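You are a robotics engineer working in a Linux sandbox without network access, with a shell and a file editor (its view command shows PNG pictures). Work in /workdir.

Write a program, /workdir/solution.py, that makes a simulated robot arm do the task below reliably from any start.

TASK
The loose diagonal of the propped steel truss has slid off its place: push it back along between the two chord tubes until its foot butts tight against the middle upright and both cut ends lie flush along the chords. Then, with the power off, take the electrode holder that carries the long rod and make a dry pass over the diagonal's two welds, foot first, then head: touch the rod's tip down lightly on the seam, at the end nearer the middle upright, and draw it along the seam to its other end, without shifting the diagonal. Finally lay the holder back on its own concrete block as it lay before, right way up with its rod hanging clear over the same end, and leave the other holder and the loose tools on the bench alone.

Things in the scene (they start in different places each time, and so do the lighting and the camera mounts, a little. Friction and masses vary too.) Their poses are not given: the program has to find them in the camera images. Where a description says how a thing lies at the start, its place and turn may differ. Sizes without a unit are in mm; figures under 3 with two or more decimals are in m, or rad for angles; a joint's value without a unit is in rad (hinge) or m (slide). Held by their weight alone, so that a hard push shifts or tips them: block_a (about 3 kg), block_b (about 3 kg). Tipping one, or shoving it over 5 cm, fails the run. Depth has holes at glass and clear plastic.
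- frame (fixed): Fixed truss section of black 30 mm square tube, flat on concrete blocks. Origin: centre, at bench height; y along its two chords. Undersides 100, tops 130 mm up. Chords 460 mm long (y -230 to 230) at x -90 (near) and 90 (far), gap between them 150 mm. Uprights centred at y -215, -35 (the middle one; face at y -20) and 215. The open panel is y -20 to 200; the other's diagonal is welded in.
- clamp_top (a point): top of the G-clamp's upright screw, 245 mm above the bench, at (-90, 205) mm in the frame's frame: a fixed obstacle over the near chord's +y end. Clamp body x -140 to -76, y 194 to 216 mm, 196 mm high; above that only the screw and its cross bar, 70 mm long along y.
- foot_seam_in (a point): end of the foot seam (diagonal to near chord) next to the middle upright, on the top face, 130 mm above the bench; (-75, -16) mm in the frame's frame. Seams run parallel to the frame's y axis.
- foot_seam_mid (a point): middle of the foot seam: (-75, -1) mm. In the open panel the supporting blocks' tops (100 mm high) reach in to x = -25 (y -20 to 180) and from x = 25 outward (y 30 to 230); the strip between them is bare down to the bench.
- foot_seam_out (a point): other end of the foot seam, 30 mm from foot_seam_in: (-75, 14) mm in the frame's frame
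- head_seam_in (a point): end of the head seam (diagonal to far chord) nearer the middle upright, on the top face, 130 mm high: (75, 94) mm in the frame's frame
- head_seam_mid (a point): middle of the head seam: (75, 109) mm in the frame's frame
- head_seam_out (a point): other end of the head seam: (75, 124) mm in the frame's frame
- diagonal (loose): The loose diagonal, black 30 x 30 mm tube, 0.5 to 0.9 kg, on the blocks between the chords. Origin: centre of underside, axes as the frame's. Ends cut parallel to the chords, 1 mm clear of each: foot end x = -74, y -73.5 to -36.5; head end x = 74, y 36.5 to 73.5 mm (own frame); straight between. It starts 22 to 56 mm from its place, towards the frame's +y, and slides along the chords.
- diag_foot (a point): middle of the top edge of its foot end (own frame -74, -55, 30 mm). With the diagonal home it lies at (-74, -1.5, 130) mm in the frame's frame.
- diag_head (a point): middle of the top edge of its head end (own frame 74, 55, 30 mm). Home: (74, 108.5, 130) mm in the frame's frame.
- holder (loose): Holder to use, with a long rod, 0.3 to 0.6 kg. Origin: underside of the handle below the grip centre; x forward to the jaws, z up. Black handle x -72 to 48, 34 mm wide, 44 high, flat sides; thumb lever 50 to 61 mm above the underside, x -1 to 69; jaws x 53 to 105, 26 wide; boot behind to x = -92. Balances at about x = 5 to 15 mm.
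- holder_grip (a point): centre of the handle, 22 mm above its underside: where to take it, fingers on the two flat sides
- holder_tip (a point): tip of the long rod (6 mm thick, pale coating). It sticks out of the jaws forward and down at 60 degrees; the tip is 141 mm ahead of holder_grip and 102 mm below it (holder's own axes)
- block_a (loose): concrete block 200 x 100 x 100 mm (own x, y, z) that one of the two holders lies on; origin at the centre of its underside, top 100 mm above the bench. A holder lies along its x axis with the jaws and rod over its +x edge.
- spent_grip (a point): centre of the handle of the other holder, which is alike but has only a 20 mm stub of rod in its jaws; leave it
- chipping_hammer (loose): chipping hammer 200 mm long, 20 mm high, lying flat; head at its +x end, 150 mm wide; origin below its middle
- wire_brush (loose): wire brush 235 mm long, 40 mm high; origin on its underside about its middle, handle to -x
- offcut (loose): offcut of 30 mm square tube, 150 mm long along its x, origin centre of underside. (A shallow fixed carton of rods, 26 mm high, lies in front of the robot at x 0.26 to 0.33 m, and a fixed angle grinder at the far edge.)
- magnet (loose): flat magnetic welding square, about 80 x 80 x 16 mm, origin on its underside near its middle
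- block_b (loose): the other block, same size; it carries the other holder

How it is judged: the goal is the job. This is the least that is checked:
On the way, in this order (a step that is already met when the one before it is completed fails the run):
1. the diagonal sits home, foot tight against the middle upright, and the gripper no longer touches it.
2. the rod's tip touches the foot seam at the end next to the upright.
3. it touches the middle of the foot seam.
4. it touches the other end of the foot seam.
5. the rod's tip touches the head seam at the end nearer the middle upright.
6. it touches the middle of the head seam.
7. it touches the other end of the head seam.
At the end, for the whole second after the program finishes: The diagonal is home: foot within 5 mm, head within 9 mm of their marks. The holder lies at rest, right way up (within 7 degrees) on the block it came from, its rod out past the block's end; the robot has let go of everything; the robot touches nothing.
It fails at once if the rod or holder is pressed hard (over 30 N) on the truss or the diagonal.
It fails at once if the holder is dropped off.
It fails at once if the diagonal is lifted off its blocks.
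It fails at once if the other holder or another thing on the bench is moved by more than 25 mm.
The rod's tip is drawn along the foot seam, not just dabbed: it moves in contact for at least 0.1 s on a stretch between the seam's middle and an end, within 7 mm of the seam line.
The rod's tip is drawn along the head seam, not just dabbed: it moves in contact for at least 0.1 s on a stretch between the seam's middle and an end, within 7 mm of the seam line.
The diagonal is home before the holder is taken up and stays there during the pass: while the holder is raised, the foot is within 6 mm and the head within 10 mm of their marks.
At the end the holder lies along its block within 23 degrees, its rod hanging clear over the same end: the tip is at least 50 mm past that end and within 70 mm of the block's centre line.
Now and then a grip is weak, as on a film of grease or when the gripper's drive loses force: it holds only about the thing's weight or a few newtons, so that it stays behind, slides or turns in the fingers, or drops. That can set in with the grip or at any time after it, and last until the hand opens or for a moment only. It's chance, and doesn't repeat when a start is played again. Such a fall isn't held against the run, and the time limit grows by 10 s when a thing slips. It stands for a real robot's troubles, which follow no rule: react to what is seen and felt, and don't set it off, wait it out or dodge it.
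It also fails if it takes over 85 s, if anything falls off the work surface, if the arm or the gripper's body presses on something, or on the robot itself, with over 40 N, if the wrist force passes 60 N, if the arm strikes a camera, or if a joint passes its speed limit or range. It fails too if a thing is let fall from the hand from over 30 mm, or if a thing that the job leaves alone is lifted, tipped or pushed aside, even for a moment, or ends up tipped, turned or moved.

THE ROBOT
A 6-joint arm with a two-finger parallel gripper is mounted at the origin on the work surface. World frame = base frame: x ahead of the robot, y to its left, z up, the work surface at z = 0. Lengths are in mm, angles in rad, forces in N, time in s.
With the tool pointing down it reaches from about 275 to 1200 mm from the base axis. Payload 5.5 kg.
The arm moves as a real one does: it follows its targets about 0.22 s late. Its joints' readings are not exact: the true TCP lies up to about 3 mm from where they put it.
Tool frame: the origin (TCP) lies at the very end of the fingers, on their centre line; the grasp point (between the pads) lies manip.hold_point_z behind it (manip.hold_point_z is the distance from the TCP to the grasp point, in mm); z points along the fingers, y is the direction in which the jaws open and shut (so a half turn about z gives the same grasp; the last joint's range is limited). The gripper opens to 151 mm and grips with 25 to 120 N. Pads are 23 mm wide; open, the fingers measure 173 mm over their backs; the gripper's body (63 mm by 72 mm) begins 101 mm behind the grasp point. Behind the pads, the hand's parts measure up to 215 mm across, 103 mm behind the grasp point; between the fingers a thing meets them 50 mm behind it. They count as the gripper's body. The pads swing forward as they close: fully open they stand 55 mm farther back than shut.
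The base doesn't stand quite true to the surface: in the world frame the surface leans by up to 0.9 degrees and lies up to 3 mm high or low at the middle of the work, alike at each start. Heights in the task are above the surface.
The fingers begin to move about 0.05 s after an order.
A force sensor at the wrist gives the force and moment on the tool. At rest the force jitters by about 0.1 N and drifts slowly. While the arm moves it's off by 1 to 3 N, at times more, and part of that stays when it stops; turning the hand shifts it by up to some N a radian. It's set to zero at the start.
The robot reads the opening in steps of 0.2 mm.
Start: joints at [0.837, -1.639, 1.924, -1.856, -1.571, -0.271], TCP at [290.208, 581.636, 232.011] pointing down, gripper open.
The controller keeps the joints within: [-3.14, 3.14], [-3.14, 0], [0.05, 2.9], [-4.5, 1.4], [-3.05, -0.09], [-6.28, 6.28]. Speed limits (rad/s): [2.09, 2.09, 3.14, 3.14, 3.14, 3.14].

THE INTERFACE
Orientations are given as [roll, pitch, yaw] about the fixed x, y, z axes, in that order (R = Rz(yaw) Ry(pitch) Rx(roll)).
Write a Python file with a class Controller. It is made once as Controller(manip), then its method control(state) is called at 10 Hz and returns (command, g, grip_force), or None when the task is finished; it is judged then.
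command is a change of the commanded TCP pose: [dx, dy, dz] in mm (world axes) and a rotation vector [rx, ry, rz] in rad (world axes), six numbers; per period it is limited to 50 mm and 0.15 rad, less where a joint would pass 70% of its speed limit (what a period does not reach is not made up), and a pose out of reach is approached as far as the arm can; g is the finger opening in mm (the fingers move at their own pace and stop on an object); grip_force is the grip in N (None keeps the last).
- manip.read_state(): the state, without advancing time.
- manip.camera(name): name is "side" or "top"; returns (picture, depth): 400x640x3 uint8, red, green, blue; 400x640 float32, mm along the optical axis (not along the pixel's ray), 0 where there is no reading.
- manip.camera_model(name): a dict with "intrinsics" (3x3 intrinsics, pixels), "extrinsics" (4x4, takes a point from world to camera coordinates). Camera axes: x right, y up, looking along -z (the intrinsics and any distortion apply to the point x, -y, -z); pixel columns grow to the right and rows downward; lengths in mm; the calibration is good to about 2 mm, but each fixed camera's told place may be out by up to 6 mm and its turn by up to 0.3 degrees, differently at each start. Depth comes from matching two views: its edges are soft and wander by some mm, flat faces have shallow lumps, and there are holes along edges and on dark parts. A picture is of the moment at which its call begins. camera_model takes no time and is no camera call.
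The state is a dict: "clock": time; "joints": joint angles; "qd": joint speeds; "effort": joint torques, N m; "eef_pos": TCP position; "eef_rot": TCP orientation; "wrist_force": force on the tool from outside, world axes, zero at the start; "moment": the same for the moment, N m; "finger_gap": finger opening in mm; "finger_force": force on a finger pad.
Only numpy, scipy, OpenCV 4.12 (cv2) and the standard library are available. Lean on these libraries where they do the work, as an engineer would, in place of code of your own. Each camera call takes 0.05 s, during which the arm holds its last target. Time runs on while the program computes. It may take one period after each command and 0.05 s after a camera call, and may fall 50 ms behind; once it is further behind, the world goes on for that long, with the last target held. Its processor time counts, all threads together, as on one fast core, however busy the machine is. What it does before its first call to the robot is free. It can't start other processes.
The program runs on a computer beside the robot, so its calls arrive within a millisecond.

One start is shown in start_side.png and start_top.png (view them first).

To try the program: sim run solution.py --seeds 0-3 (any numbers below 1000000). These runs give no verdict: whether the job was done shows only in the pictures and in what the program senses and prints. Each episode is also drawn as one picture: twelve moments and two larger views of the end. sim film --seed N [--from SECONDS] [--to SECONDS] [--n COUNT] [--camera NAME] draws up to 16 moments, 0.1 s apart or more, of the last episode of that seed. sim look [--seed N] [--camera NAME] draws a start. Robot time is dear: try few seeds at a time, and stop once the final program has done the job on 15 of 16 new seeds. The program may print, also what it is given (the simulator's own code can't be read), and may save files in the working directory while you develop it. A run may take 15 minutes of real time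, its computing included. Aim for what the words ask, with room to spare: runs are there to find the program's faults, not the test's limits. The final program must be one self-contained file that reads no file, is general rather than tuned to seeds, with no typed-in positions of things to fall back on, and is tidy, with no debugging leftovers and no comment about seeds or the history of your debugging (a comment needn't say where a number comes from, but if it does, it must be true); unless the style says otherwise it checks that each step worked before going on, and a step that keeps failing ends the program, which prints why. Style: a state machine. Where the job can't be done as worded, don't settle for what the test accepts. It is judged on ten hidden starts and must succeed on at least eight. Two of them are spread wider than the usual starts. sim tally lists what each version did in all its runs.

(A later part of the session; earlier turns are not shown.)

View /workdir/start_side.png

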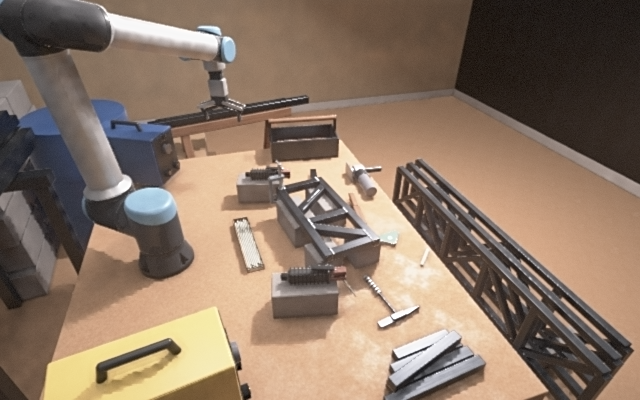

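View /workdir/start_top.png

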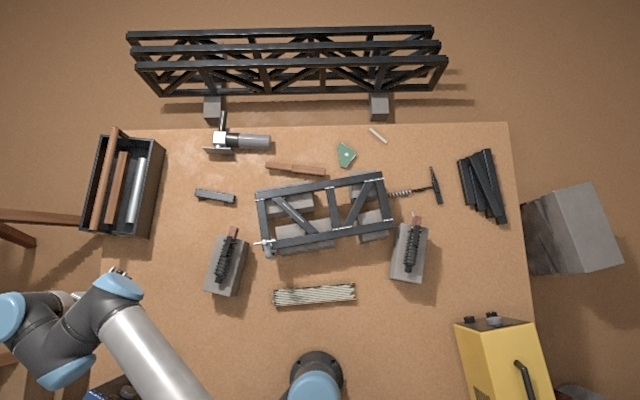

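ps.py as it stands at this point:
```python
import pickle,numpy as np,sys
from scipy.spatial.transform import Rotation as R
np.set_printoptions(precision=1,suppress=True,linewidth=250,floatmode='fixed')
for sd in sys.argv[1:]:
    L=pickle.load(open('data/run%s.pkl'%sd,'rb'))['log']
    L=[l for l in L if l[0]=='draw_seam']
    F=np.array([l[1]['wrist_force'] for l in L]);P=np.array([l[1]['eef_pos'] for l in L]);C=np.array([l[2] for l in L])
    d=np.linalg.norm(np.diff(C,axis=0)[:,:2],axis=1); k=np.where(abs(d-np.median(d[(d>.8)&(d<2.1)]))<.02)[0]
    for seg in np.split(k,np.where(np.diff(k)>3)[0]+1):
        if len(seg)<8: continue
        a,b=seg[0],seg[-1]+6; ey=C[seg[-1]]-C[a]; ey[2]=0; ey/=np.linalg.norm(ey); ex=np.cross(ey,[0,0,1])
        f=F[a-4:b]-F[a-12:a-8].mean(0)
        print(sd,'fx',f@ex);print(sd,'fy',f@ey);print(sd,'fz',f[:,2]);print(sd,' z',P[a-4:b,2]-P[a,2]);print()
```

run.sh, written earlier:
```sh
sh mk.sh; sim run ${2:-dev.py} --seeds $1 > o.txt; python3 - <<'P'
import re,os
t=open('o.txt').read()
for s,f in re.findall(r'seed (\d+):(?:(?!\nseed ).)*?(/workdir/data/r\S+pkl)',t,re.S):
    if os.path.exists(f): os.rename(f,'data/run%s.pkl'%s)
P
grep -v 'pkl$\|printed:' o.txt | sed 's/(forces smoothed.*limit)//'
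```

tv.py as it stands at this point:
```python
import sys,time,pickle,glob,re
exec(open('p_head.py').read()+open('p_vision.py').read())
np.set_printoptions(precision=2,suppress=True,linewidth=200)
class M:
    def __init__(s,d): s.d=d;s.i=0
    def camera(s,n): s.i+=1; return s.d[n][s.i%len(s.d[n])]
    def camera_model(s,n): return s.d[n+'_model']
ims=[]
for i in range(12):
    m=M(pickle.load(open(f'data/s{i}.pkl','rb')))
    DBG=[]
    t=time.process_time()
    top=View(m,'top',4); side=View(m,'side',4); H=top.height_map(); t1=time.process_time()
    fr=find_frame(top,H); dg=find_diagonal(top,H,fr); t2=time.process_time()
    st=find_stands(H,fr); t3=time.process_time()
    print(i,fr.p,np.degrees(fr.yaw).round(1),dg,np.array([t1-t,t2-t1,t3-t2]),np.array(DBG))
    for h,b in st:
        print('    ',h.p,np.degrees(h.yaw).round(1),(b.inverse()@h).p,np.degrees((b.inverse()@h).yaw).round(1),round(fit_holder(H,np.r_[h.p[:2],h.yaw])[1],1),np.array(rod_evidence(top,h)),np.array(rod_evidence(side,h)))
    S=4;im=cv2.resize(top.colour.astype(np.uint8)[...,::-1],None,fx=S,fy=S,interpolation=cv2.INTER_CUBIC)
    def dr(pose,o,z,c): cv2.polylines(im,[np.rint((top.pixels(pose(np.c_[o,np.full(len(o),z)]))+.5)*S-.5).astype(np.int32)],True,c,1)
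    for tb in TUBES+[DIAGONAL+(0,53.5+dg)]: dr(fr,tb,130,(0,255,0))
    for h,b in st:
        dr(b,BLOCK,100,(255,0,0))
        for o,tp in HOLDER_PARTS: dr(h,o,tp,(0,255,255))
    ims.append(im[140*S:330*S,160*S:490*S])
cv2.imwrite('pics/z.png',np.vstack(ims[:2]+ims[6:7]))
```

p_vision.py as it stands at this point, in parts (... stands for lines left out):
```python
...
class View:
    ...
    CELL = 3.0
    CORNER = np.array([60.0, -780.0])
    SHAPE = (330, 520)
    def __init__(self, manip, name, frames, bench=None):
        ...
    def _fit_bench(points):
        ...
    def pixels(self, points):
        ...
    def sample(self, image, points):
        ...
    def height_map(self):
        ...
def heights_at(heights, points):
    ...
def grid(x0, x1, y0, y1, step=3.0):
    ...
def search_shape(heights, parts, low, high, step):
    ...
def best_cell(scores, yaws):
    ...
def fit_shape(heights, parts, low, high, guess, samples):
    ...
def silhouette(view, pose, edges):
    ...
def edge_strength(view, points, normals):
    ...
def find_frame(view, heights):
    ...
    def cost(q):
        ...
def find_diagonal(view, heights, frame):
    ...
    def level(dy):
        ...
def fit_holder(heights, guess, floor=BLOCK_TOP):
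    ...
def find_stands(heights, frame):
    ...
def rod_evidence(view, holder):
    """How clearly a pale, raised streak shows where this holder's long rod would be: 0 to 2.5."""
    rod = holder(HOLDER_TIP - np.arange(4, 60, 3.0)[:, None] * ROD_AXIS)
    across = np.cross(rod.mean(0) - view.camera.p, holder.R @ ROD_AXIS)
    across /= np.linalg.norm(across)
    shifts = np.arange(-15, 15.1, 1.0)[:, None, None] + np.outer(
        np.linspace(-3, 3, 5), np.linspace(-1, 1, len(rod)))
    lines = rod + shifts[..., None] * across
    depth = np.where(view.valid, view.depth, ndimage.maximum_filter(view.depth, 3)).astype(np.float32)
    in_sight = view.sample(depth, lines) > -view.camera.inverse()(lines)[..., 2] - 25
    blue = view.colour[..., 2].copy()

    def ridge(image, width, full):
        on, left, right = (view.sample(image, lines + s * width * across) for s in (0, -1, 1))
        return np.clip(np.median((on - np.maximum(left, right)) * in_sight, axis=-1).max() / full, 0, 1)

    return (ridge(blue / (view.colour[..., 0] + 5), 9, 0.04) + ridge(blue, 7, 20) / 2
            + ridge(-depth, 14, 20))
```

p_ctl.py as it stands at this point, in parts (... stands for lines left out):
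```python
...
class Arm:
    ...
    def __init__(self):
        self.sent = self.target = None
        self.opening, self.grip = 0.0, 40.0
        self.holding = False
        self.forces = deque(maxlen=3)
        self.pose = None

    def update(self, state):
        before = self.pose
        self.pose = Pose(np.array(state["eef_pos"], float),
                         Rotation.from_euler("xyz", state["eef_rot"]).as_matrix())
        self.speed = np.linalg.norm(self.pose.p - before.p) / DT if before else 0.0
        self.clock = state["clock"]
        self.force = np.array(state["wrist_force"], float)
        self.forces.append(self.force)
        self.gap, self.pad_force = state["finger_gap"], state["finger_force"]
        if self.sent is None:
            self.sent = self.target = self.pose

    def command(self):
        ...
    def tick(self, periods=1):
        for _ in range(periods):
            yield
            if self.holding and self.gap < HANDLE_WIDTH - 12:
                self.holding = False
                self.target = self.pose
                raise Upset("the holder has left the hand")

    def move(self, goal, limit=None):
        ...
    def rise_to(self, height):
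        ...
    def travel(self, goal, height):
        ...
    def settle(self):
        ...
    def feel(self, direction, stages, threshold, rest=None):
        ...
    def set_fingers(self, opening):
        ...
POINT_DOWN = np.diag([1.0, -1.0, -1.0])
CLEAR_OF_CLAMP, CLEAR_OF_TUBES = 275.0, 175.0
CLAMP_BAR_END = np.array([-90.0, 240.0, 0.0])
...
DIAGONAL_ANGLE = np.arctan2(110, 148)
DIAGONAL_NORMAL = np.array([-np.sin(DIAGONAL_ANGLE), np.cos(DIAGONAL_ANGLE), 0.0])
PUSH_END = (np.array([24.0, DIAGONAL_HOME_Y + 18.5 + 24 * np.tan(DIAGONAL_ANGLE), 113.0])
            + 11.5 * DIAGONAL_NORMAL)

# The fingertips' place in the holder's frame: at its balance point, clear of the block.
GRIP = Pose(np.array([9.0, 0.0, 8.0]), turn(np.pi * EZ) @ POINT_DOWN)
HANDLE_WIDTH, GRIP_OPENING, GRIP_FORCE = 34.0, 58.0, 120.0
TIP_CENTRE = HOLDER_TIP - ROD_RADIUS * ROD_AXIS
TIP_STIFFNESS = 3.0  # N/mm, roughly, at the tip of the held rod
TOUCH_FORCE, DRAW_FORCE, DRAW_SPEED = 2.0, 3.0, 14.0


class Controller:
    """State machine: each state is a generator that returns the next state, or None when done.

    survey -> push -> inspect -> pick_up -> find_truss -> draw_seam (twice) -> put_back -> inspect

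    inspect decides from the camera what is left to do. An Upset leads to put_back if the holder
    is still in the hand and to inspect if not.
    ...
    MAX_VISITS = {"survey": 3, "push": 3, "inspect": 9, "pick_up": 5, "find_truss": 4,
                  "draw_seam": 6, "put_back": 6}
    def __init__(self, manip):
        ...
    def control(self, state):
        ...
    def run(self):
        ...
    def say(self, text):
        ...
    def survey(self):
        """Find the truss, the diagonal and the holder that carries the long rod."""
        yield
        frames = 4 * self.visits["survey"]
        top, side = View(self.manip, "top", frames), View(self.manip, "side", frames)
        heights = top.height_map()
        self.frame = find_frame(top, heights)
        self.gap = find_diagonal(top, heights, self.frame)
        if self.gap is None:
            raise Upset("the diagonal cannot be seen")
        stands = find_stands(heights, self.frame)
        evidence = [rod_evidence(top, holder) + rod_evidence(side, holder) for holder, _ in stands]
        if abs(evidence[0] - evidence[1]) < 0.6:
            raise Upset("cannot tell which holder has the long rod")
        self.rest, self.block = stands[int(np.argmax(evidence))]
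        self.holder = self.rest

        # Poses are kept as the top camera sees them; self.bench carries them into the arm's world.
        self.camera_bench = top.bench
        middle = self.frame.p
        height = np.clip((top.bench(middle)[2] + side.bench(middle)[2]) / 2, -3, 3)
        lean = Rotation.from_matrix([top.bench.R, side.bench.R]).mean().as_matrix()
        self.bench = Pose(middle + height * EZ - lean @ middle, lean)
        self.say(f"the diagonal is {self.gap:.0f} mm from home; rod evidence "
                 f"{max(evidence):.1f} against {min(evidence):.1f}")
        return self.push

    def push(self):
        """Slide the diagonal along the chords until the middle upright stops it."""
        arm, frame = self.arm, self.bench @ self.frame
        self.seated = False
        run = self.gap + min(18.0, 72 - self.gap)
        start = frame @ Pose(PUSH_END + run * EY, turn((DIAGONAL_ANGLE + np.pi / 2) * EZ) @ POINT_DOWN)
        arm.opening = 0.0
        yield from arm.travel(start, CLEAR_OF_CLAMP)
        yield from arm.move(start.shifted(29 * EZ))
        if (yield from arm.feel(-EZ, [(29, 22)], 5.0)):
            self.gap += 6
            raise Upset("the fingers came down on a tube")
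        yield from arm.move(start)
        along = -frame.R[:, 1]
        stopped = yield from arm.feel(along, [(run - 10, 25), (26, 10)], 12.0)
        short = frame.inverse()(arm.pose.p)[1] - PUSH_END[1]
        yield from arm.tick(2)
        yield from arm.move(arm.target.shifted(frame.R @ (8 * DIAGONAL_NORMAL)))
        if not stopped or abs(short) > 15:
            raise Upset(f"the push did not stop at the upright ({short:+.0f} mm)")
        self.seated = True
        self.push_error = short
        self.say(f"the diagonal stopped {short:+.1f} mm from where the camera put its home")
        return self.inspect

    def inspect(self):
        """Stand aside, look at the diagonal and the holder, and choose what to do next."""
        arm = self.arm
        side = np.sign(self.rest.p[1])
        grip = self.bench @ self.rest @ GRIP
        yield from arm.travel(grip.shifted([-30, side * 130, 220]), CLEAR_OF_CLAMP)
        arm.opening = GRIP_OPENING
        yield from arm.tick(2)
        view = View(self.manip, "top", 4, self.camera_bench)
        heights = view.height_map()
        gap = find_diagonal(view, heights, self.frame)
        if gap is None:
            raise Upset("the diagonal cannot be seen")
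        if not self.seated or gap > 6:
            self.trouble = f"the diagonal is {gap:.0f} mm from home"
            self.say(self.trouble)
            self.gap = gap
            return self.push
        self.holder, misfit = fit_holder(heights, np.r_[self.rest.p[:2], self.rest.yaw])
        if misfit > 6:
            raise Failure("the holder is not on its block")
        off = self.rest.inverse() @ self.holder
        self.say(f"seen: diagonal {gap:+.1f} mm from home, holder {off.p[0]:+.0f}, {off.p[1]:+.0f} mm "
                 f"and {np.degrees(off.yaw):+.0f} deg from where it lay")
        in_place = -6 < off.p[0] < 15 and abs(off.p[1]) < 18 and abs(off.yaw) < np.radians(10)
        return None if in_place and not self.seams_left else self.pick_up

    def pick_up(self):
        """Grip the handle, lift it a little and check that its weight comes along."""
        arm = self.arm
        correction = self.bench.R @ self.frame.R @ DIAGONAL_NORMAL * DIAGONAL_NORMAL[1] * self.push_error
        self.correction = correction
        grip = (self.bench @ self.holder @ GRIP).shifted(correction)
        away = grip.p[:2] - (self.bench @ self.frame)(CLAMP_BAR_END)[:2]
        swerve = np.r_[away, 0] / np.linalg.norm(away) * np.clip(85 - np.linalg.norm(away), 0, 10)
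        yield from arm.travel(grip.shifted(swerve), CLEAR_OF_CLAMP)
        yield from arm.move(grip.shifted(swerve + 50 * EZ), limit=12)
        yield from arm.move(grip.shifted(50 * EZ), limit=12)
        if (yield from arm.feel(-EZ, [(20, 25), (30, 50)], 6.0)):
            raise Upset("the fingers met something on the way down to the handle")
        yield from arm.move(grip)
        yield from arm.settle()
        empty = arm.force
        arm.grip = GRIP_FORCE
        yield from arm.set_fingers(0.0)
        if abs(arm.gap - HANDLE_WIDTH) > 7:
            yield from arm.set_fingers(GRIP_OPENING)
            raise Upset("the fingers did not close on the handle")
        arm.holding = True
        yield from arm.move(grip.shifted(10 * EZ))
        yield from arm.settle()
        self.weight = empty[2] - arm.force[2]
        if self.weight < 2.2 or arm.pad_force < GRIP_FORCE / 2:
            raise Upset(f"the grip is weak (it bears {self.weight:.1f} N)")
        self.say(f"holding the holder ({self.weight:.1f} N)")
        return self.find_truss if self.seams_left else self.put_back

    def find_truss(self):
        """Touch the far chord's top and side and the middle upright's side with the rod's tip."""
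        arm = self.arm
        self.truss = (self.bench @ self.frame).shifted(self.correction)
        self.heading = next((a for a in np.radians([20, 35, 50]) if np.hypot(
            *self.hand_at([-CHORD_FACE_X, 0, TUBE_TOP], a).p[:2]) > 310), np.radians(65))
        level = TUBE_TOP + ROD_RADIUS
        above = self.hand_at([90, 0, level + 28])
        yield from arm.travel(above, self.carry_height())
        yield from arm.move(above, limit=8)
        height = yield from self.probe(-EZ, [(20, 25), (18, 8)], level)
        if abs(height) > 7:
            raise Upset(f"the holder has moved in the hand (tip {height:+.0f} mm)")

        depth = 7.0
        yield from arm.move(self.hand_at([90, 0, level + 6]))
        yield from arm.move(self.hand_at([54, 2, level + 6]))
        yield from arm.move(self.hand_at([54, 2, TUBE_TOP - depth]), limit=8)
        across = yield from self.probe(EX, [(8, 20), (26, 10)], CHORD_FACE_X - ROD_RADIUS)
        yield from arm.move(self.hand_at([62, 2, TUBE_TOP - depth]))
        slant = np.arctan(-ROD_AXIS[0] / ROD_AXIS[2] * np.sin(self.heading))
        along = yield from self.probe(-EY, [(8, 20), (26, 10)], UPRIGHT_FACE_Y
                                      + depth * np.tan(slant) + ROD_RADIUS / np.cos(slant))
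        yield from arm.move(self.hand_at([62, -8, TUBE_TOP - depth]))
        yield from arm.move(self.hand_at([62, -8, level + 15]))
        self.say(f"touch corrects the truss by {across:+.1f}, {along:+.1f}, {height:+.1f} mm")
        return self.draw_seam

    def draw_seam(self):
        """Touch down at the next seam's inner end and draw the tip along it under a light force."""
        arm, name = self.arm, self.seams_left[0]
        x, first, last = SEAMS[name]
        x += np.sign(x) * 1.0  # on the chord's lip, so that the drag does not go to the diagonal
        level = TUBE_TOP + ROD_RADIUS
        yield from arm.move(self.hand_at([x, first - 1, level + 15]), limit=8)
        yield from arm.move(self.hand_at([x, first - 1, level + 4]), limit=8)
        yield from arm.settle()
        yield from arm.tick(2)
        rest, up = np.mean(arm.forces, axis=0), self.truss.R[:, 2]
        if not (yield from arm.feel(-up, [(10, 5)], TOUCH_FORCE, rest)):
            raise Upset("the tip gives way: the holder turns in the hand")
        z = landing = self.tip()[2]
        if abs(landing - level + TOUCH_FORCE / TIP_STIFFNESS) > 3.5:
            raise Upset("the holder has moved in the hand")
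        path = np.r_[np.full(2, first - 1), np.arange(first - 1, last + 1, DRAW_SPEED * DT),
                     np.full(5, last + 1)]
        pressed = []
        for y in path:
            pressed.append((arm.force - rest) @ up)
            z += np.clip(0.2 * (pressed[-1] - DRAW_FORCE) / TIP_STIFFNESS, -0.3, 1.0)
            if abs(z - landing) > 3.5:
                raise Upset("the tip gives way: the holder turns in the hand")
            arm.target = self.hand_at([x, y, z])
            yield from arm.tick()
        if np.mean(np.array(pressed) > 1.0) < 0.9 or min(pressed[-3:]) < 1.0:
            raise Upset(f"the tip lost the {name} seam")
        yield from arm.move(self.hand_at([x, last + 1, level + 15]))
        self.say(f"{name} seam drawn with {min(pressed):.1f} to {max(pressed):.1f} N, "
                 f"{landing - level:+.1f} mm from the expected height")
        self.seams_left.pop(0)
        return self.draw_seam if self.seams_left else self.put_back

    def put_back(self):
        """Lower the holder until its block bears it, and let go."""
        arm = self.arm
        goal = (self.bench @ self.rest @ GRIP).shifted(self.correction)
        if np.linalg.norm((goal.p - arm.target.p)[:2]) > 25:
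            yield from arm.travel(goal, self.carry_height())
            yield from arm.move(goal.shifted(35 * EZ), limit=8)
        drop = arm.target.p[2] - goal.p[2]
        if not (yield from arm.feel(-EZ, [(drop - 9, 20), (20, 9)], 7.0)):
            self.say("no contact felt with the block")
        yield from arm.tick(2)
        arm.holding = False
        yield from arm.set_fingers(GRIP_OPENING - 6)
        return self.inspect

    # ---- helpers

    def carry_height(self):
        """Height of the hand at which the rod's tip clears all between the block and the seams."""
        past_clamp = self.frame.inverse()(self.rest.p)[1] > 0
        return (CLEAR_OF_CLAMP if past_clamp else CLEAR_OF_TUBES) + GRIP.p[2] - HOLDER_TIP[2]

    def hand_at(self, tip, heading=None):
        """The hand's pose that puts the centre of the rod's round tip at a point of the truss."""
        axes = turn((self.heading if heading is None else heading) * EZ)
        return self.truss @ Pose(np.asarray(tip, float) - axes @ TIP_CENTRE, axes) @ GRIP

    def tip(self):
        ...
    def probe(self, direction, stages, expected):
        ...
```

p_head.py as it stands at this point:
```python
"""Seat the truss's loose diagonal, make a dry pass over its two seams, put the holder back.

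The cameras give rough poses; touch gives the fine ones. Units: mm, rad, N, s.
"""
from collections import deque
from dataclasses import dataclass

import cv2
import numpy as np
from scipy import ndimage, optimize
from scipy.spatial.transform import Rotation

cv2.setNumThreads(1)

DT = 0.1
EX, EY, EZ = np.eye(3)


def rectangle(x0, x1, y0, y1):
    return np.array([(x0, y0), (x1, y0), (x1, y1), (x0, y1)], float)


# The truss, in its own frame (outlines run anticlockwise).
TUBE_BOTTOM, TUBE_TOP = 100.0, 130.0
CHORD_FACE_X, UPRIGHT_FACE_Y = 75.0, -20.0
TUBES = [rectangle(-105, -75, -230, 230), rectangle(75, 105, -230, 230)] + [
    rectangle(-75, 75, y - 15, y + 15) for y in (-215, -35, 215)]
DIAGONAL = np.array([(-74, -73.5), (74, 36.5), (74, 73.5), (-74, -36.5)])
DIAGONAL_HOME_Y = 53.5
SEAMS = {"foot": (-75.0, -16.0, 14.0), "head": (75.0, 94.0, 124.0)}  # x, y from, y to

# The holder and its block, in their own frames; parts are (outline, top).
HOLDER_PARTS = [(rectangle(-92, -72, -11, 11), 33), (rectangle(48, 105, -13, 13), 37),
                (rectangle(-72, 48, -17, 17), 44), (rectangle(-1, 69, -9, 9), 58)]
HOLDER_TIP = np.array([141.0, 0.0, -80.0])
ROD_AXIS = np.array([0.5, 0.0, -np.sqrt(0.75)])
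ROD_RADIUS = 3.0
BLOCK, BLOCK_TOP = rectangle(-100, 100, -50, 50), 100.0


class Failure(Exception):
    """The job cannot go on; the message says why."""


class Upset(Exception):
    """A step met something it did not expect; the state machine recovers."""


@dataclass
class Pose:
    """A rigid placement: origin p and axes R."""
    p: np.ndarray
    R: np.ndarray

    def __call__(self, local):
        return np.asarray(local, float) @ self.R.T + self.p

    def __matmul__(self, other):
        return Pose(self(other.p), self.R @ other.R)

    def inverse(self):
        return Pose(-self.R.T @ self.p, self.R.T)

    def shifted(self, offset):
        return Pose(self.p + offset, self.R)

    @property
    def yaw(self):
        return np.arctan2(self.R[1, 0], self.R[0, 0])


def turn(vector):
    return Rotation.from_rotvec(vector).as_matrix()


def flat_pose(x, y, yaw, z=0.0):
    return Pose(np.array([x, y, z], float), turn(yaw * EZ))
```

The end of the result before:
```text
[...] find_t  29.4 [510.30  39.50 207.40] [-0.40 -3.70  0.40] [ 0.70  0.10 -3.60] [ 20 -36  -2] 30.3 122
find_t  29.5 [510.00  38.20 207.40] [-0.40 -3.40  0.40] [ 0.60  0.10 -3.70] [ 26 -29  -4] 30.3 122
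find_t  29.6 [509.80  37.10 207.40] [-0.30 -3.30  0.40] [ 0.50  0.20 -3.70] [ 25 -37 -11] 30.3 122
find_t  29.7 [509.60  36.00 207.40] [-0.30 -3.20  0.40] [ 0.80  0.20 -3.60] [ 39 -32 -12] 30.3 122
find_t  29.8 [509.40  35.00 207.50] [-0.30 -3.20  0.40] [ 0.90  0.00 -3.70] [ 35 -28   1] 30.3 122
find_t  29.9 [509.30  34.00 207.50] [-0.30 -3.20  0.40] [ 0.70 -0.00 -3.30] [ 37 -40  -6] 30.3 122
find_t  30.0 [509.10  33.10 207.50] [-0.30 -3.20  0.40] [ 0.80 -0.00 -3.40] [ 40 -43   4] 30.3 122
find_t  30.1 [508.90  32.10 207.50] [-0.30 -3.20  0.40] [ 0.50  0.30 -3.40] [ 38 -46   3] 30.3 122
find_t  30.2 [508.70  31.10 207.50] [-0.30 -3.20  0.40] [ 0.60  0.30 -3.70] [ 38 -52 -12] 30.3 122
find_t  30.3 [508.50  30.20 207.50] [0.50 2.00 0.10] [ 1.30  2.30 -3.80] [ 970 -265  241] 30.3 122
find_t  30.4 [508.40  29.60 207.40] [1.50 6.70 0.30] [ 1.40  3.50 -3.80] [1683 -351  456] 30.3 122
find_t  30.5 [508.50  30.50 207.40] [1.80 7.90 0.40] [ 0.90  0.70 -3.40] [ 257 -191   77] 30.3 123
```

```bash
cd /workdir; python3 - <<'E'
def rep(s,a,b):
    assert a in s,a
    return s.replace(a,b)
s=open('p_vision.py').read()
s=rep(s,'''    """How clearly a pale, raised streak shows where this holder's long rod would be: 0 to 2.5."""''',
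'''    """Positive if a pale, raised streak shows where this holder's long rod would be, negative
    if that place is in plain sight and empty, near zero if it is hidden or far away."""''')
s=rep(s,'''    return (ridge(blue / (view.colour[..., 0] + 5), 9, 0.04) + ridge(blue, 7, 20) / 2
            + ridge(-depth, 14, 20))
''','''    streak = (ridge(blue / (view.colour[..., 0] + 5), 9, 0.04) + ridge(blue, 7, 20) / 2
              + ridge(-depth, 14, 20)) - 0.9
    if streak < 0:
        streak *= np.clip(4 * in_sight[10:21].mean() - 2, 0, 1)
    return streak * min(1.0, (1350 / np.linalg.norm(rod[0] - view.camera.p)) ** 3)
''')
open('p_vision.py','w').write(s)

s=open('p_ctl.py').read()
s=rep(s,'''            if self.holding and self.gap < HANDLE_WIDTH - 12:
                self.holding = False
                self.target = self.pose
                raise Upset("the holder has left the hand")
''','''            if self.holding and self.gap < 4:
                self.holding, self.firm_gap = False, None
                self.halt("the holder has left the hand")
            if self.firm_gap and (abs(self.gap - self.firm_gap) > 4 or self.pad_force < self.grip / 2):
                self.firm_gap = None
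                self.halt("the grip on the handle has given way")

    def halt(self, reason):
        self.target = self.pose
        raise Upset(reason)
''')
s=rep(s,'''                self.target = self.pose
                raise Upset("something is in the way")''','''                self.halt("something is in the way")''')
s=rep(s,"        self.holding = False\n        self.forces","        self.holding = False\n        self.firm_gap = None  # the finger gap of a sound grip, while that is being watched\n        self.forces")
s=rep(s,'''HANDLE_WIDTH, GRIP_OPENING, GRIP_FORCE = 34.0, 58.0, 120.0
TIP_CENTRE = HOLDER_TIP - ROD_RADIUS * ROD_AXIS
''','''HANDLE_WIDTH, GRIP_FORCE = 34.0, 120.0

# The holder's axes over the truss. The rod leans mostly along the seams, so that the rim of its
# flat end rides over the gap instead of wedging in it, and the handle points away from the clamp.
HEADING = turn(np.radians(60) * EZ)
''')
s=rep(s,'''        run = self.gap + min(18.0, 72 - self.gap)
''','''        run = min(self.gap + 16, 66)
''')
s=rep(s,'''        yield from arm.travel(start, CLEAR_OF_CLAMP)
        yield from arm.move(start.shifted(29 * EZ))
        if (yield from arm.feel(-EZ, [(29, 22)], 5.0)):
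            self.gap += 6
            raise Upset("the fingers came down on a tube")
        yield from arm.move(start)
        along = -frame.R[:, 1]
        stopped = yield from arm.feel(along, [(run - 10, 25), (26, 10)], 12.0)
        short = frame.inverse()(arm.pose.p)[1] - PUSH_END[1]
        yield from arm.tick(2)
        yield from arm.move(arm.target.shifted(frame.R @ (8 * DIAGONAL_NORMAL)))
        if not stopped or abs(short) > 15:
            raise Upset(f"the push did not stop at the upright ({short:+.0f} mm)")
        self.seated = True
        self.push_error = short
''','''        entry = start.shifted(-22 * frame.R[:, 0])  # where the open panel is wider
        yield from arm.travel(entry, CLEAR_OF_CLAMP)
        yield from arm.move(entry.shifted(29 * EZ))
        yield from arm.move(entry, limit=8)
        yield from arm.settle()
        rest = arm.force
        yield from arm.feel(frame.R[:, 0], [(22, 36)], 2.5, rest)
        stopped = yield from arm.feel(-frame.R[:, 1], [(run - 14, 30), (38, 11)], 12.0, rest)
        short = (frame.inverse()(arm.pose.p) - PUSH_END) @ DIAGONAL_NORMAL
        yield from arm.tick(2)
        yield from arm.move(arm.target.shifted(frame.R @ (8 * DIAGONAL_NORMAL)))
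        if not stopped or abs(short) > 17:
            raise Upset(f"the push did not stop at the upright ({short:+.0f} mm)")
        self.seated = True
        # The stop also shows how far the camera is out, across the diagonal.
        self.bench = self.bench.shifted(frame.R @ DIAGONAL_NORMAL * short)
''')
s=rep(s,"        arm.opening = GRIP_OPENING\n","        arm.opening = self.opening\n")
s=rep(s,'''        self.holder = self.rest

''','''        self.holder = self.rest
        # The hand is 33 mm wider than the opening on each side; keep it off the clamp's cross bar.
        self.from_clamp = (self.rest(GRIP.p) - self.frame(CLAMP_BAR_END)) * (1, 1, 0)
        self.opening = np.clip(2 * (np.linalg.norm(self.from_clamp) - 45), 56, 72)

''')
a=s.index("        correction = self.bench.R");b=s.index("        yield from arm.move(grip)\n")
s=s[:a]+'''        grip = self.bench @ self.holder @ GRIP
        room = np.linalg.norm(self.from_clamp)
        swerve = self.from_clamp / room * np.clip(80 - room, 0, 10)
        yield from arm.travel(grip.shifted(swerve), CLEAR_OF_CLAMP)
        yield from arm.move(grip.shifted(swerve + 42 * EZ), limit=12)
        if swerve.any():
            yield from arm.move(grip.shifted(42 * EZ), limit=12)
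        if (yield from arm.feel(-EZ, [(16, 20)], 6.0)):
            raise Upset("the fingers came down on the handle")
'''+s[b:]
s=rep(s,"        yield from arm.move(grip)\n","        yield from arm.move(grip, limit=12)\n")
s=rep(s,"set_fingers(GRIP_OPENING)","set_fingers(self.opening)")
s=rep(s,"        arm.holding = True\n","        arm.holding, arm.firm_gap = True, arm.gap\n")
s=rep(s,'''        self.weight = empty[2] - arm.force[2]
        if self.weight < 2.2 or arm.pad_force < GRIP_FORCE / 2:
            raise Upset(f"the grip is weak (it bears {self.weight:.1f} N)")
        self.say(f"holding the holder ({self.weight:.1f} N)")''','''        weight = empty[2] - arm.force[2]
        if weight < 2.2:
            raise Upset(f"the holder stays behind (the hand bears {weight:.1f} N)")
        self.say(f"holding the holder ({weight:.1f} N)")''')
a=s.index("        self.truss = (self.bench");b=s.index('        self.say(f"touch corrects')
s=s[:a]+'''        self.truss = self.bench @ self.frame
        above = self.hand_at([90, -68, TUBE_TOP + 28])
        yield from arm.travel(above, self.carry_height())
        yield from arm.move(above, limit=8)
        height = yield from self.probe(-EZ, [(18, 30), (18, 9)], TUBE_TOP)
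        if abs(height) > 7:
            raise Upset(f"the holder has moved in the hand (tip {height:+.0f} mm)")
        yield from arm.move(self.hand_at([90, -68, TUBE_TOP + 8]))
        yield from arm.move(self.hand_at([54, -70, TUBE_TOP + 8]))
        yield from arm.move(self.hand_at([54, -70, TUBE_TOP - 9]), limit=8)
        across = yield from self.probe(EX, [(8, 26), (26, 10)], CHORD_FACE_X)
        yield from arm.move(self.hand_at([62, -70, TUBE_TOP - 9]))
        along = yield from self.probe(EY, [(8, 26), (26, 10)], UPRIGHT_BACK_Y)
        yield from arm.move(self.hand_at([62, -58, TUBE_TOP - 9]))
        yield from arm.move(self.hand_at([62, -58, TUBE_TOP + 18]))
'''+s[b:]
s=rep(s,'''        x += np.sign(x) * 1.0  # on the chord's lip, so that the drag does not go to the diagonal
        level = TUBE_TOP + ROD_RADIUS
''','''        low = rim(-EZ)
        x += np.sign(x) * 0.5 - low[0]  # the rim rests on the chord's lip, sparing the diagonal
        level = TUBE_TOP - low[2]
''')
a=s.index('        goal = (self.bench @ self.rest @ GRIP).shifted');b=s.index("    # ---- helpers")
s=s[:a]+'''        arm.firm_gap = None
        goal = self.bench @ self.rest @ GRIP
        if np.linalg.norm((goal.p - arm.target.p)[:2]) > 25:
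            yield from arm.travel(goal, self.carry_height())
        if arm.target.p[2] > goal.p[2] + 40:
            yield from arm.move(goal.shifted(32 * EZ), limit=8)
        yield from arm.settle()
        rest = arm.force
        if not (yield from arm.feel(-EZ, [(arm.target.p[2] - goal.p[2] - 7, 20), (18, 9)], 7.0, rest)):
            self.say("no contact felt with the block")
        early = arm.pose.p[2] - goal.p[2]
        if early > 4:
            self.say(f"the holder touches down {early:.0f} mm early; easing the grip to let it lie flat")
            arm.grip = 25.0
            yield from arm.tick(3)
            yield from arm.feel(-EZ, [(early, 12)], 16.0, rest)
        yield from arm.tick(2)
        arm.holding = False
        yield from arm.set_fingers(52.0)
        return self.inspect

'''+s[b:]
a=s.index("    def hand_at")
s=s[:a]+'''    def hand_at(self, tip):
        """The hand's pose that puts the rod's tip at a point of the truss."""
        return self.truss @ Pose(np.asarray(tip, float) - HEADING @ HOLDER_TIP, HEADING) @ GRIP

    def tip(self):
        return (self.truss.inverse() @ self.arm.pose @ GRIP.inverse())(HOLDER_TIP)

    def probe(self, direction, stages, face):
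        """Feel for a face of the truss along one of its axes and shift the truss to match."""
        force = yield from self.arm.feel(self.truss.R @ direction, stages, TOUCH_FORCE)
        if not force:
            raise Upset("the tip gives way: the holder turns in the hand")
        axis = np.abs(direction)
        shift = (self.tip() + rim(direction) - direction * force / TIP_STIFFNESS) @ axis - face
        self.truss = self.truss.shifted(self.truss.R @ axis * shift)
        return shift
'''
s=rep(s,'''class Controller:''','''def rim(direction):
    """From the rod's tip to the point of its rim that leads in a direction, in the truss's axes."""
    axis = HEADING @ ROD_AXIS
    radial = direction - axis * (direction @ axis)
    return ROD_RADIUS * radial / np.linalg.norm(radial)


class Controller:''')
open('p_ctl.py','w').write(s)
s=open('p_head.py').read()
s=rep(s,"CHORD_FACE_X, UPRIGHT_FACE_Y = 75.0, -20.0","CHORD_FACE_X = 75.0  # the far chord's inner face\nUPRIGHT_BACK_Y = -50.0  # the middle upright's face towards the welded panel")
open('p_head.py','w').write(s)
E
OMP_NUM_THREADS=1 python3 tv.py | grep '^  ' | awk '{printf "%.2f %.2f | ", $(NF-1),$NF; if(NR%2==0)print ""}'; sh run.sh 5-8; python3 ps.py 5 6 7 8
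```

```text
-0.54 -0.12 | 1.34 1.47 | 
1.05 -0.21 | -0.65 -0.89 | 
1.28 0.04 | -0.60 -0.09 | 
-0.49 -0.38 | 1.38 1.60 | 
1.18 -0.00 | -0.60 -0.69 | 
-0.46 -0.00 | 1.41 0.63 | 
-0.31 -0.00 | 1.46 1.05 | 
-0.61 -0.87 | -0.00 -0.00 | 
-0.73 -0.40 | 0.74 1.60 | 
1.39 0.60 | -0.02 -0.33 | 
-0.57 -0.78 | 0.76 0.02 | 
-0.36 -0.90 | 1.34 0.18 | 
seed 5: ran (94.52 s, 0.52 s of it while the program computed)
  peaks : {'wrist_N': 24.68, 'joint_speed': 0.54}
      0.1 s  the diagonal is 35 mm from home; rod evidence 2.0 against -0.5
      8.6 s  the diagonal stopped +0.0 mm from where the camera put its home
     12.2 s  seen: diagonal -4.0 mm from home, holder +0, -0 mm and +0 deg from where it lay
     17.4 s  holding the holder (3.9 N)
     29.6 s  touch corrects the truss by +0.8, -0.8, -1.2 mm
     36.0 s  foot seam drawn with 2.2 to 3.1 N, -0.1 mm from the expected height
     42.5 s  draw_seam: the tip lost the head seam
     51.5 s  seen: diagonal -3.5 mm from home, holder +0, -4 mm and -1 deg from where it lay
     56.0 s  pick_up: the grip on the handle has given way
     60.0 s  seen: diagonal -3.8 mm from home, holder +1, -7 mm and -1 deg from where it lay
     65.2 s  holding the holder (3.7 N)
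     77.2 s  touch corrects the truss by +0.8, -1.7, +0.8 mm
     84.0 s  head seam drawn with 0.3 to 4.8 N, -1.2 mm from the expected height
     90.0 s  the holder touches down 5 mm early; easing the grip to let it lie flat
     93.0 s  seen: diagonal -3.8 mm from home, holder +1, -4 mm and -0 deg from where it lay
     93.0 s  done
seed 6: ran (52.38 s, 0.47 s of it while the program computed)
  peaks : {'wrist_N': 22.54, 'joint_speed': 0.53}
      0.1 s  the diagonal is 42 mm from home; rod evidence 2.4 against -0.3
      9.1 s  the diagonal stopped -0.3 mm from where the camera put its home
     12.3 s  seen: diagonal -2.1 mm from home, holder +0, +0 mm and +0 deg from where it lay
     17.5 s  holding the holder (3.4 N)
     29.4 s  touch corrects the truss by +2.1, -0.4, -0.2 mm
     35.7 s  foot seam drawn with 2.1 to 3.1 N, +0.9 mm from the expected height
     42.3 s  head seam drawn with 1.0 to 3.4 N, -0.1 mm from the expected height
     50.8 s  seen: diagonal -2.6 mm from home, holder +0, -4 mm and -1 deg from where it lay
     50.8 s  done
seed 7: ran (98.41 s, 0.51 s of it while the program computed)
  peaks : {'wrist_N': 40.66, 'joint_speed': 0.5}
      0.1 s  the diagonal is 50 mm from home; rod evidence -0.0 against -1.4
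      9.2 s  the diagonal stopped -0.0 mm from where the camera put its home
     11.8 s  seen: diagonal -3.2 mm from home, holder -0, +0 mm and -0 deg from where it lay
     17.0 s  holding the holder (4.5 N)
     30.5 s  touch corrects the truss by +3.0, +0.1, +3.4 mm
     36.9 s  foot seam drawn with 2.0 to 3.0 N, +0.3 mm from the expected height
     43.3 s  draw_seam: the tip lost the head seam
     49.6 s  the holder touches down 6 mm early; easing the grip to let it lie flat
     52.7 s  seen: diagonal -3.2 mm from home, holder +2, -4 mm and +2 deg from where it lay
     57.4 s  pick_up: the grip on the handle has given way
     61.6 s  seen: diagonal -3.0 mm from home, holder +2, -9 mm and +3 deg from where it lay
     66.8 s  holding the holder (4.5 N)
     80.8 s  touch corrects the truss by +1.0, +3.5, +0.5 mm
     87.5 s  head seam drawn with 2.2 to 3.3 N, -0.8 mm from the expected height
     96.9 s  seen: diagonal -3.0 mm from home, holder -0, -4 mm and +0 deg from where it lay
     96.9 s  done
seed 8: ran (52.58 s, 0.48 s of it while the program computed)
  peaks : {'wrist_N': 21.68, 'joint_speed': 0.57}
      0.1 s  the diagonal is 35 mm from home; rod evidence 2.3 against -1.2
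      8.8 s  the diagonal stopped +0.9 mm from where the camera put its home
     12.0 s  seen: diagonal -1.2 mm from home, holder +0, +0 mm and +1 deg from where it lay
     17.2 s  holding the holder (5.4 N)
     29.2 s  touch corrects the truss by +0.6, -1.2, +0.3 mm
     35.7 s  foot seam drawn with 1.9 to 3.6 N, -0.2 mm from the expected height
     42.3 s  head seam drawn with 1.0 to 5.0 N, -0.3 mm from the expected height
     51.0 s  seen: diagonal -1.2 mm from home, holder +0, -0 mm and +1 deg from where it lay
     51.0 s  done
seed 5 drawn, picture: /workdir/pics/film_22_5.png
seed 6 drawn, picture: /workdir/pics/film_22_6.png
seed 7 drawn, picture: /workdir/pics/film_22_7.png
seed 8 drawn, picture: /workdir/pics/film_22_8.png
4 run
5 fx [-0.1 -0.3 -0.4 -0.1 -0.1 -0.7 -0.6  0.1  0.5  0.2  0.2  0.3  0.6  0.6  0.6  0.8  0.6  0.7  0.9  0.7  0.7  0.8  0.8  0.8  1.0  0.9  0.7  0.8  1.1  1.0  0.8]
5 fy [ 0.1 -0.2 -0.5 -0.4  0.6  0.1 -0.5 -0.6 -0.1 -0.2 -0.3 -0.5 -0.5 -0.5 -0.1 -0.2 -0.3 -0.1 -0.1 -0.2 -0.3 -0.1 -0.3 -0.4 -0.4 -0.3 -0.3 -0.2 -0.3  0.2  1.0]
5 fz [0.5 1.6 2.6 3.0 2.2 2.8 2.9 2.7 2.8 2.4 2.5 2.5 2.5 2.6 2.5 2.9 3.1 2.8 2.9 2.7 2.4 2.7 2.6 2.7 2.7 2.5 2.7 2.8 2.5 2.5 2.2]
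5  z [ 1.2  0.8  0.4  0.0  0.0  0.1  0.2  0.2  0.2  0.2  0.2  0.2  0.1  0.1  0.1  0.0  0.0 -0.0 -0.0 -0.0 -0.1 -0.1 -0.1 -0.1 -0.2 -0.2 -0.2 -0.2 -0.3 -0.3 -0.4]

5 fx [-0.0 -0.2 -0.3 -0.1  0.3  0.0 -0.4 -0.3  0.6  0.3 -0.4  0.2  0.2  0.7  0.8  0.8  0.9  1.6  1.0  1.7  1.3  1.9  1.4  2.4  0.7  1.6  2.2  1.7  2.6 -0.1  1.7]
5 fy [-0.0 -0.0 -0.5 -0.3  0.7  0.6 -0.3 -0.4 -0.0  0.2  0.1 -0.0 -0.1  0.3  0.2 -0.4 -0.8 -0.8 -0.9 -0.8 -0.5 -0.7 -0.2 -1.3 -0.6 -1.3 -0.7 -0.8 -0.8 -0.9  0.0]
5 fz [0.3 1.0 2.1 2.8 2.0 2.1 2.6 2.8 0.4 0.1 0.5 0.3 0.2 0.4 0.2 1.2 2.0 2.4 2.0 3.2 1.9 3.1 2.8 2.4 1.1 3.1 3.3 2.8 3.1 3.0 3.3]
5  z [ 1.2  0.8  0.4  0.0  0.0  0.1  0.1  0.1 -0.1 -0.2 -0.3 -0.4 -0.6 -0.7 -0.9 -1.0 -1.2 -1.2 -1.3 -1.3 -1.5 -1.5 -1.5 -1.5 -1.7 -1.7 -1.7 -1.7 -1.7 -1.7 -1.7]

5 fx [ 0.0 -0.3 -0.3 -0.0  0.2  0.1 -0.4 -0.1 -0.1  0.8  0.8  0.5 -0.6  0.2  0.9  1.3  1.1  0.1  1.1  1.2  1.7  1.3 -0.0  2.0  1.6  2.0 -0.7  1.4  1.9  1.3  1.0]
5 fy [ 0.1 -0.1 -0.5 -0.6  0.2  0.3 -0.6 -0.3  0.3 -0.4 -0.4 -0.4 -0.1  0.2 -0.3 -0.6 -0.6 -0.5 -0.5 -0.6 -0.9 -0.7 -1.2 -1.0 -0.9 -1.0  0.0 -0.7 -0.6 -0.5  0.2]
5 fz [0.1 1.2 2.1 2.5 1.8 1.8 2.5 2.2 0.3 0.9 0.6 1.1 1.7 0.2 1.2 0.9 1.1 1.1 1.3 1.6 1.9 2.3 1.6 2.6 2.4 2.6 4.7 2.7 2.5 2.1 3.1]
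5  z [ 1.3  0.8  0.4  0.0  0.0  0.1  0.1  0.1 -0.0 -0.1 -0.2 -0.3 -0.5 -0.6 -0.7 -0.8 -0.9 -1.1 -1.2 -1.2 -1.3 -1.4 -1.4 -1.6 -1.6 -1.6 -1.6 -1.7 -1.7 -1.6 -1.6]

6 fx [ 0.1 -0.3 -0.2 -0.1  0.5  0.1 -0.4  0.2  0.1  0.5  0.4  0.2  0.2  0.2  0.6  0.2  0.1  0.4  0.4  0.4  0.7  0.5  0.5  0.7  0.4  0.4  0.4  0.2  0.4  0.5  1.0]
6 fy [ 0.2 -0.2 -0.5 -0.4  0.4  0.5 -0.6 -0.3 -0.2  0.5  0.3  0.1  0.2 -0.3  0.4  0.1  0.2  0.2  0.4  0.2  0.2 -0.0  0.1  0.3  0.1  0.2  0.3  0.0  0.2  0.4  1.1]
6 fz [0.2 0.9 2.1 2.7 2.1 2.2 2.6 2.4 2.2 2.1 2.4 2.4 2.6 2.3 2.7 2.7 3.1 2.9 3.1 2.8 2.8 2.8 2.7 3.0 2.8 3.1 3.1 3.0 2.9 3.1 2.3]
6  z [ 1.3  0.8  0.4  0.0  0.0  0.1  0.1  0.2  0.1  0.1  0.0 -0.0 -0.1 -0.1 -0.2 -0.2 -0.3 -0.3 -0.3 -0.3 -0.3 -0.4 -0.4 -0.4 -0.4 -0.4 -0.5 -0.5 -0.5 -0.5 -0.6]

6 fx [ 0.3 -0.2 -0.4  0.6 -0.2  0.4  0.2  0.2  0.4  0.4  0.5  0.7  1.0  0.6  0.7  0.2 -0.0  0.2  0.7  0.6  0.4  0.5  0.5  0.8  0.5  0.8  0.6  0.5  0.4  0.2  0.4]
6 fy [-0.0 -0.4 -0.4  0.2 -0.0  0.5 -0.1  0.2 -0.2 -0.5 -0.0 -0.2  0.0  0.2  0.4  0.4  0.4  0.3  0.4  0.8  0.3  0.4  0.5  0.5  0.4  0.3  0.3  0.5  0.5  0.9 -0.2]
6 fz [0.2 1.1 2.1 2.0 1.8 1.9 2.1 1.2 1.3 1.2 0.9 1.5 1.3 2.3 2.6 2.9 3.0 2.9 2.7 3.0 2.8 2.7 2.8 2.8 2.6 3.0 2.8 3.3 2.8 2.8 2.4]
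6  z [ 1.3  0.9  0.5  0.1  0.0  0.1  0.2  0.2  0.1 -0.0 -0.1 -0.2 -0.3 -0.4 -0.5 -0.6 -0.6 -0.7 -0.7 -0.7 -0.7 -0.7 -0.8 -0.8 -0.8 -0.8 -0.8 -0.8 -0.8 -0.9 -1.0]

7 fx [ 0.1  0.2  0.0  0.2  0.7  0.2 -0.0 -0.0  0.4  0.3  0.4  0.7  0.7  0.6  0.7  0.6  0.6  0.7  1.0  1.0  0.9  1.0  1.0  0.8  0.7  0.7  0.7  0.8  0.7  1.2  0.9]
7 fy [-0.1 -0.2 -0.6 -0.6  0.4  0.6  0.1 -0.9 -0.6 -0.6 -0.6 -0.6 -0.7 -0.4 -0.7 -0.6 -0.5 -0.5 -0.7 -0.8 -0.7 -0.7 -0.7 -0.5 -0.5 -0.5 -0.7 -0.5 -0.6 -0.6  0.7]
7 fz [0.3 1.1 2.2 2.6 1.9 1.9 2.2 2.7 2.4 2.9 2.8 2.6 2.4 2.6 2.5 2.9 2.4 2.7 2.8 2.7 2.5 2.8 2.7 2.7 2.8 2.4 2.8 2.6 2.5 2.8 2.1]
7  z [ 1.3  0.8  0.4  0.0  0.0  0.0  0.0  0.1  0.1  0.0 -0.0 -0.0 -0.1 -0.1 -0.1 -0.1 -0.2 -0.2 -0.2 -0.2 -0.3 -0.3 -0.3 -0.3 -0.3 -0.4 -0.4 -0.4 -0.4 -0.5 -0.6]

7 fx [-0.2 -0.3 -0.4 -0.2  0.1  0.3 -0.3 -0.2  0.4  1.1  1.0  0.2 -0.8  0.6  1.1  0.3 -1.2  0.3  1.4  0.8  1.0  0.9  1.9  1.6 -0.4  1.6  0.8  1.6  2.0  2.0  1.6]
7 fy [-0.3 -0.3 -0.6 -0.8  0.6  0.6 -0.2 -1.2  0.2 -0.5 -0.9 -1.2 -0.2 -0.3 -0.7 -0.9 -0.0 -1.0 -0.9 -0.7 -0.5 -0.6 -0.9 -1.1 -1.3 -0.9 -1.3 -0.5 -0.2 -0.6  0.1]
7 fz [ 0.8  1.5  2.8  3.1  2.1  2.0  2.6  2.9 -0.1  0.9  0.7  1.4  2.6  0.3  1.2  1.5  2.7  1.3  1.4  1.5  1.4  1.7  3.2  2.1  3.1  2.9  2.4  2.8  1.1  2.6  3.1]
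7  z [ 1.2  0.8  0.4  0.0  0.0  0.1  0.1  0.2  0.0 -0.1 -0.2 -0.3 -0.4 -0.5 -0.6 -0.7 -0.8 -1.0 -1.0 -1.1 -1.2 -1.3 -1.3 -1.4 -1.4 -1.5 -1.5 -1.5 -1.5 -1.6 -1.7]

7 fx [ 0.1 -0.2 -0.4 -0.5 -0.5 -0.3 -0.2 -0.3 -0.2 -0.4  0.1 -0.3 -0.2 -0.1  0.1 -0.3 -0.1 -0.1 -0.2 -0.3  0.0 -0.2 -0.3 -0.3 -0.2 -0.2 -0.2 -0.4 -0.2 -0.2 -0.3]
7 fy [-0.1 -0.3 -0.5 -0.9 -0.7 -0.5 -0.8 -1.0 -0.8 -0.9 -1.1 -1.3 -1.1 -1.1 -0.8 -1.2 -1.4 -1.2 -1.2 -1.1 -1.1 -0.9 -1.1 -1.3 -1.0 -1.3 -1.3 -1.3 -1.0 -1.1 -1.0]
7 fz [0.1 1.0 2.1 3.0 3.0 2.5 2.6 2.6 3.0 2.6 2.7 2.6 2.6 2.6 3.0 3.1 3.2 2.9 3.2 2.7 2.6 2.6 2.8 2.6 2.7 2.9 2.8 2.7 2.8 2.8 2.9]
7  z [ 1.3  0.8  0.4  0.1  0.0  0.1  0.1  0.1  0.1  0.1  0.1  0.1  0.0  0.0 -0.0 -0.0 -0.0 -0.1 -0.1 -0.1 -0.1 -0.1 -0.1 -0.1 -0.1 -0.2 -0.2 -0.2 -0.2 -0.2 -0.3]

8 fx [-0.2 -0.2 -0.1 -0.3  0.5  0.2  0.0 -0.1  0.1  0.4  0.3  0.4  0.3  0.4  0.4  0.5  0.4  0.6  0.5  0.3  0.6  0.3  0.8  0.6  0.6  0.6  0.4  0.4  0.5  0.7 -0.2]
8 fy [-0.0 -0.3 -0.4 -0.8 -0.0  0.6  0.2 -0.9 -0.5 -0.2 -0.1 -0.3 -0.2 -0.2 -0.4 -0.5 -0.7  0.1 -0.1 -0.1 -0.1  0.2  0.3  0.1  0.2  0.3  0.2  0.4  0.1  0.7  0.7]
8 fz [0.6 1.9 2.8 3.5 2.7 2.5 2.8 3.2 2.9 3.1 3.1 2.9 2.8 2.9 3.0 2.9 3.0 2.4 2.6 2.7 2.8 2.7 2.8 2.9 2.8 2.6 2.9 3.0 2.7 2.7 1.8]
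8  z [ 1.2  0.8  0.4  0.1  0.0  0.0  0.1  0.2  0.2  0.2  0.2  0.2  0.2  0.2  0.2  0.2  0.1  0.1  0.1  0.1  0.0  0.0 -0.0 -0.0 -0.0 -0.1 -0.1 -0.1 -0.1 -0.1 -0.2]

8 fx [ 0.3  0.1 -0.3  0.2 -0.7  0.3  0.5 -0.5  0.9 -0.4 -0.7  0.8 -1.3 -0.9 -0.5 -0.3 -1.3 -1.2 -0.2  0.1 -0.1  1.3 -0.2 -0.6 -0.1  0.8  0.7 -0.5  0.9  0.6 -0.1]
8 fy [-0.0 -0.3 -0.4 -0.4 -1.1  0.6  0.2 -2.0 -0.3  0.1  0.6  1.2 -3.2 -3.4  0.2 -1.6 -3.1 -3.2 -2.6  0.1 -2.0 -1.2 -2.1 -1.7  0.4 -1.1 -1.2 -1.8 -0.7 -0.1  0.9]
8 fz [0.0 1.3 2.4 3.0 2.1 2.2 2.5 1.7 1.5 4.4 4.9 1.4 3.6 4.0 4.0 3.0 3.4 3.2 3.3 3.7 2.5 0.9 2.5 2.5 3.8 0.9 1.0 2.8 1.3 1.6 1.0]
8  z [ 1.3  0.9  0.5  0.1  0.0  0.0  0.1  0.1  0.0  0.1  0.1  0.1  0.0  0.1  0.1  0.1  0.1  0.1  0.1  0.2  0.2  0.2  0.2  0.1  0.1  0.1  0.1  0.0 -0.1 -0.3 -0.4]
```

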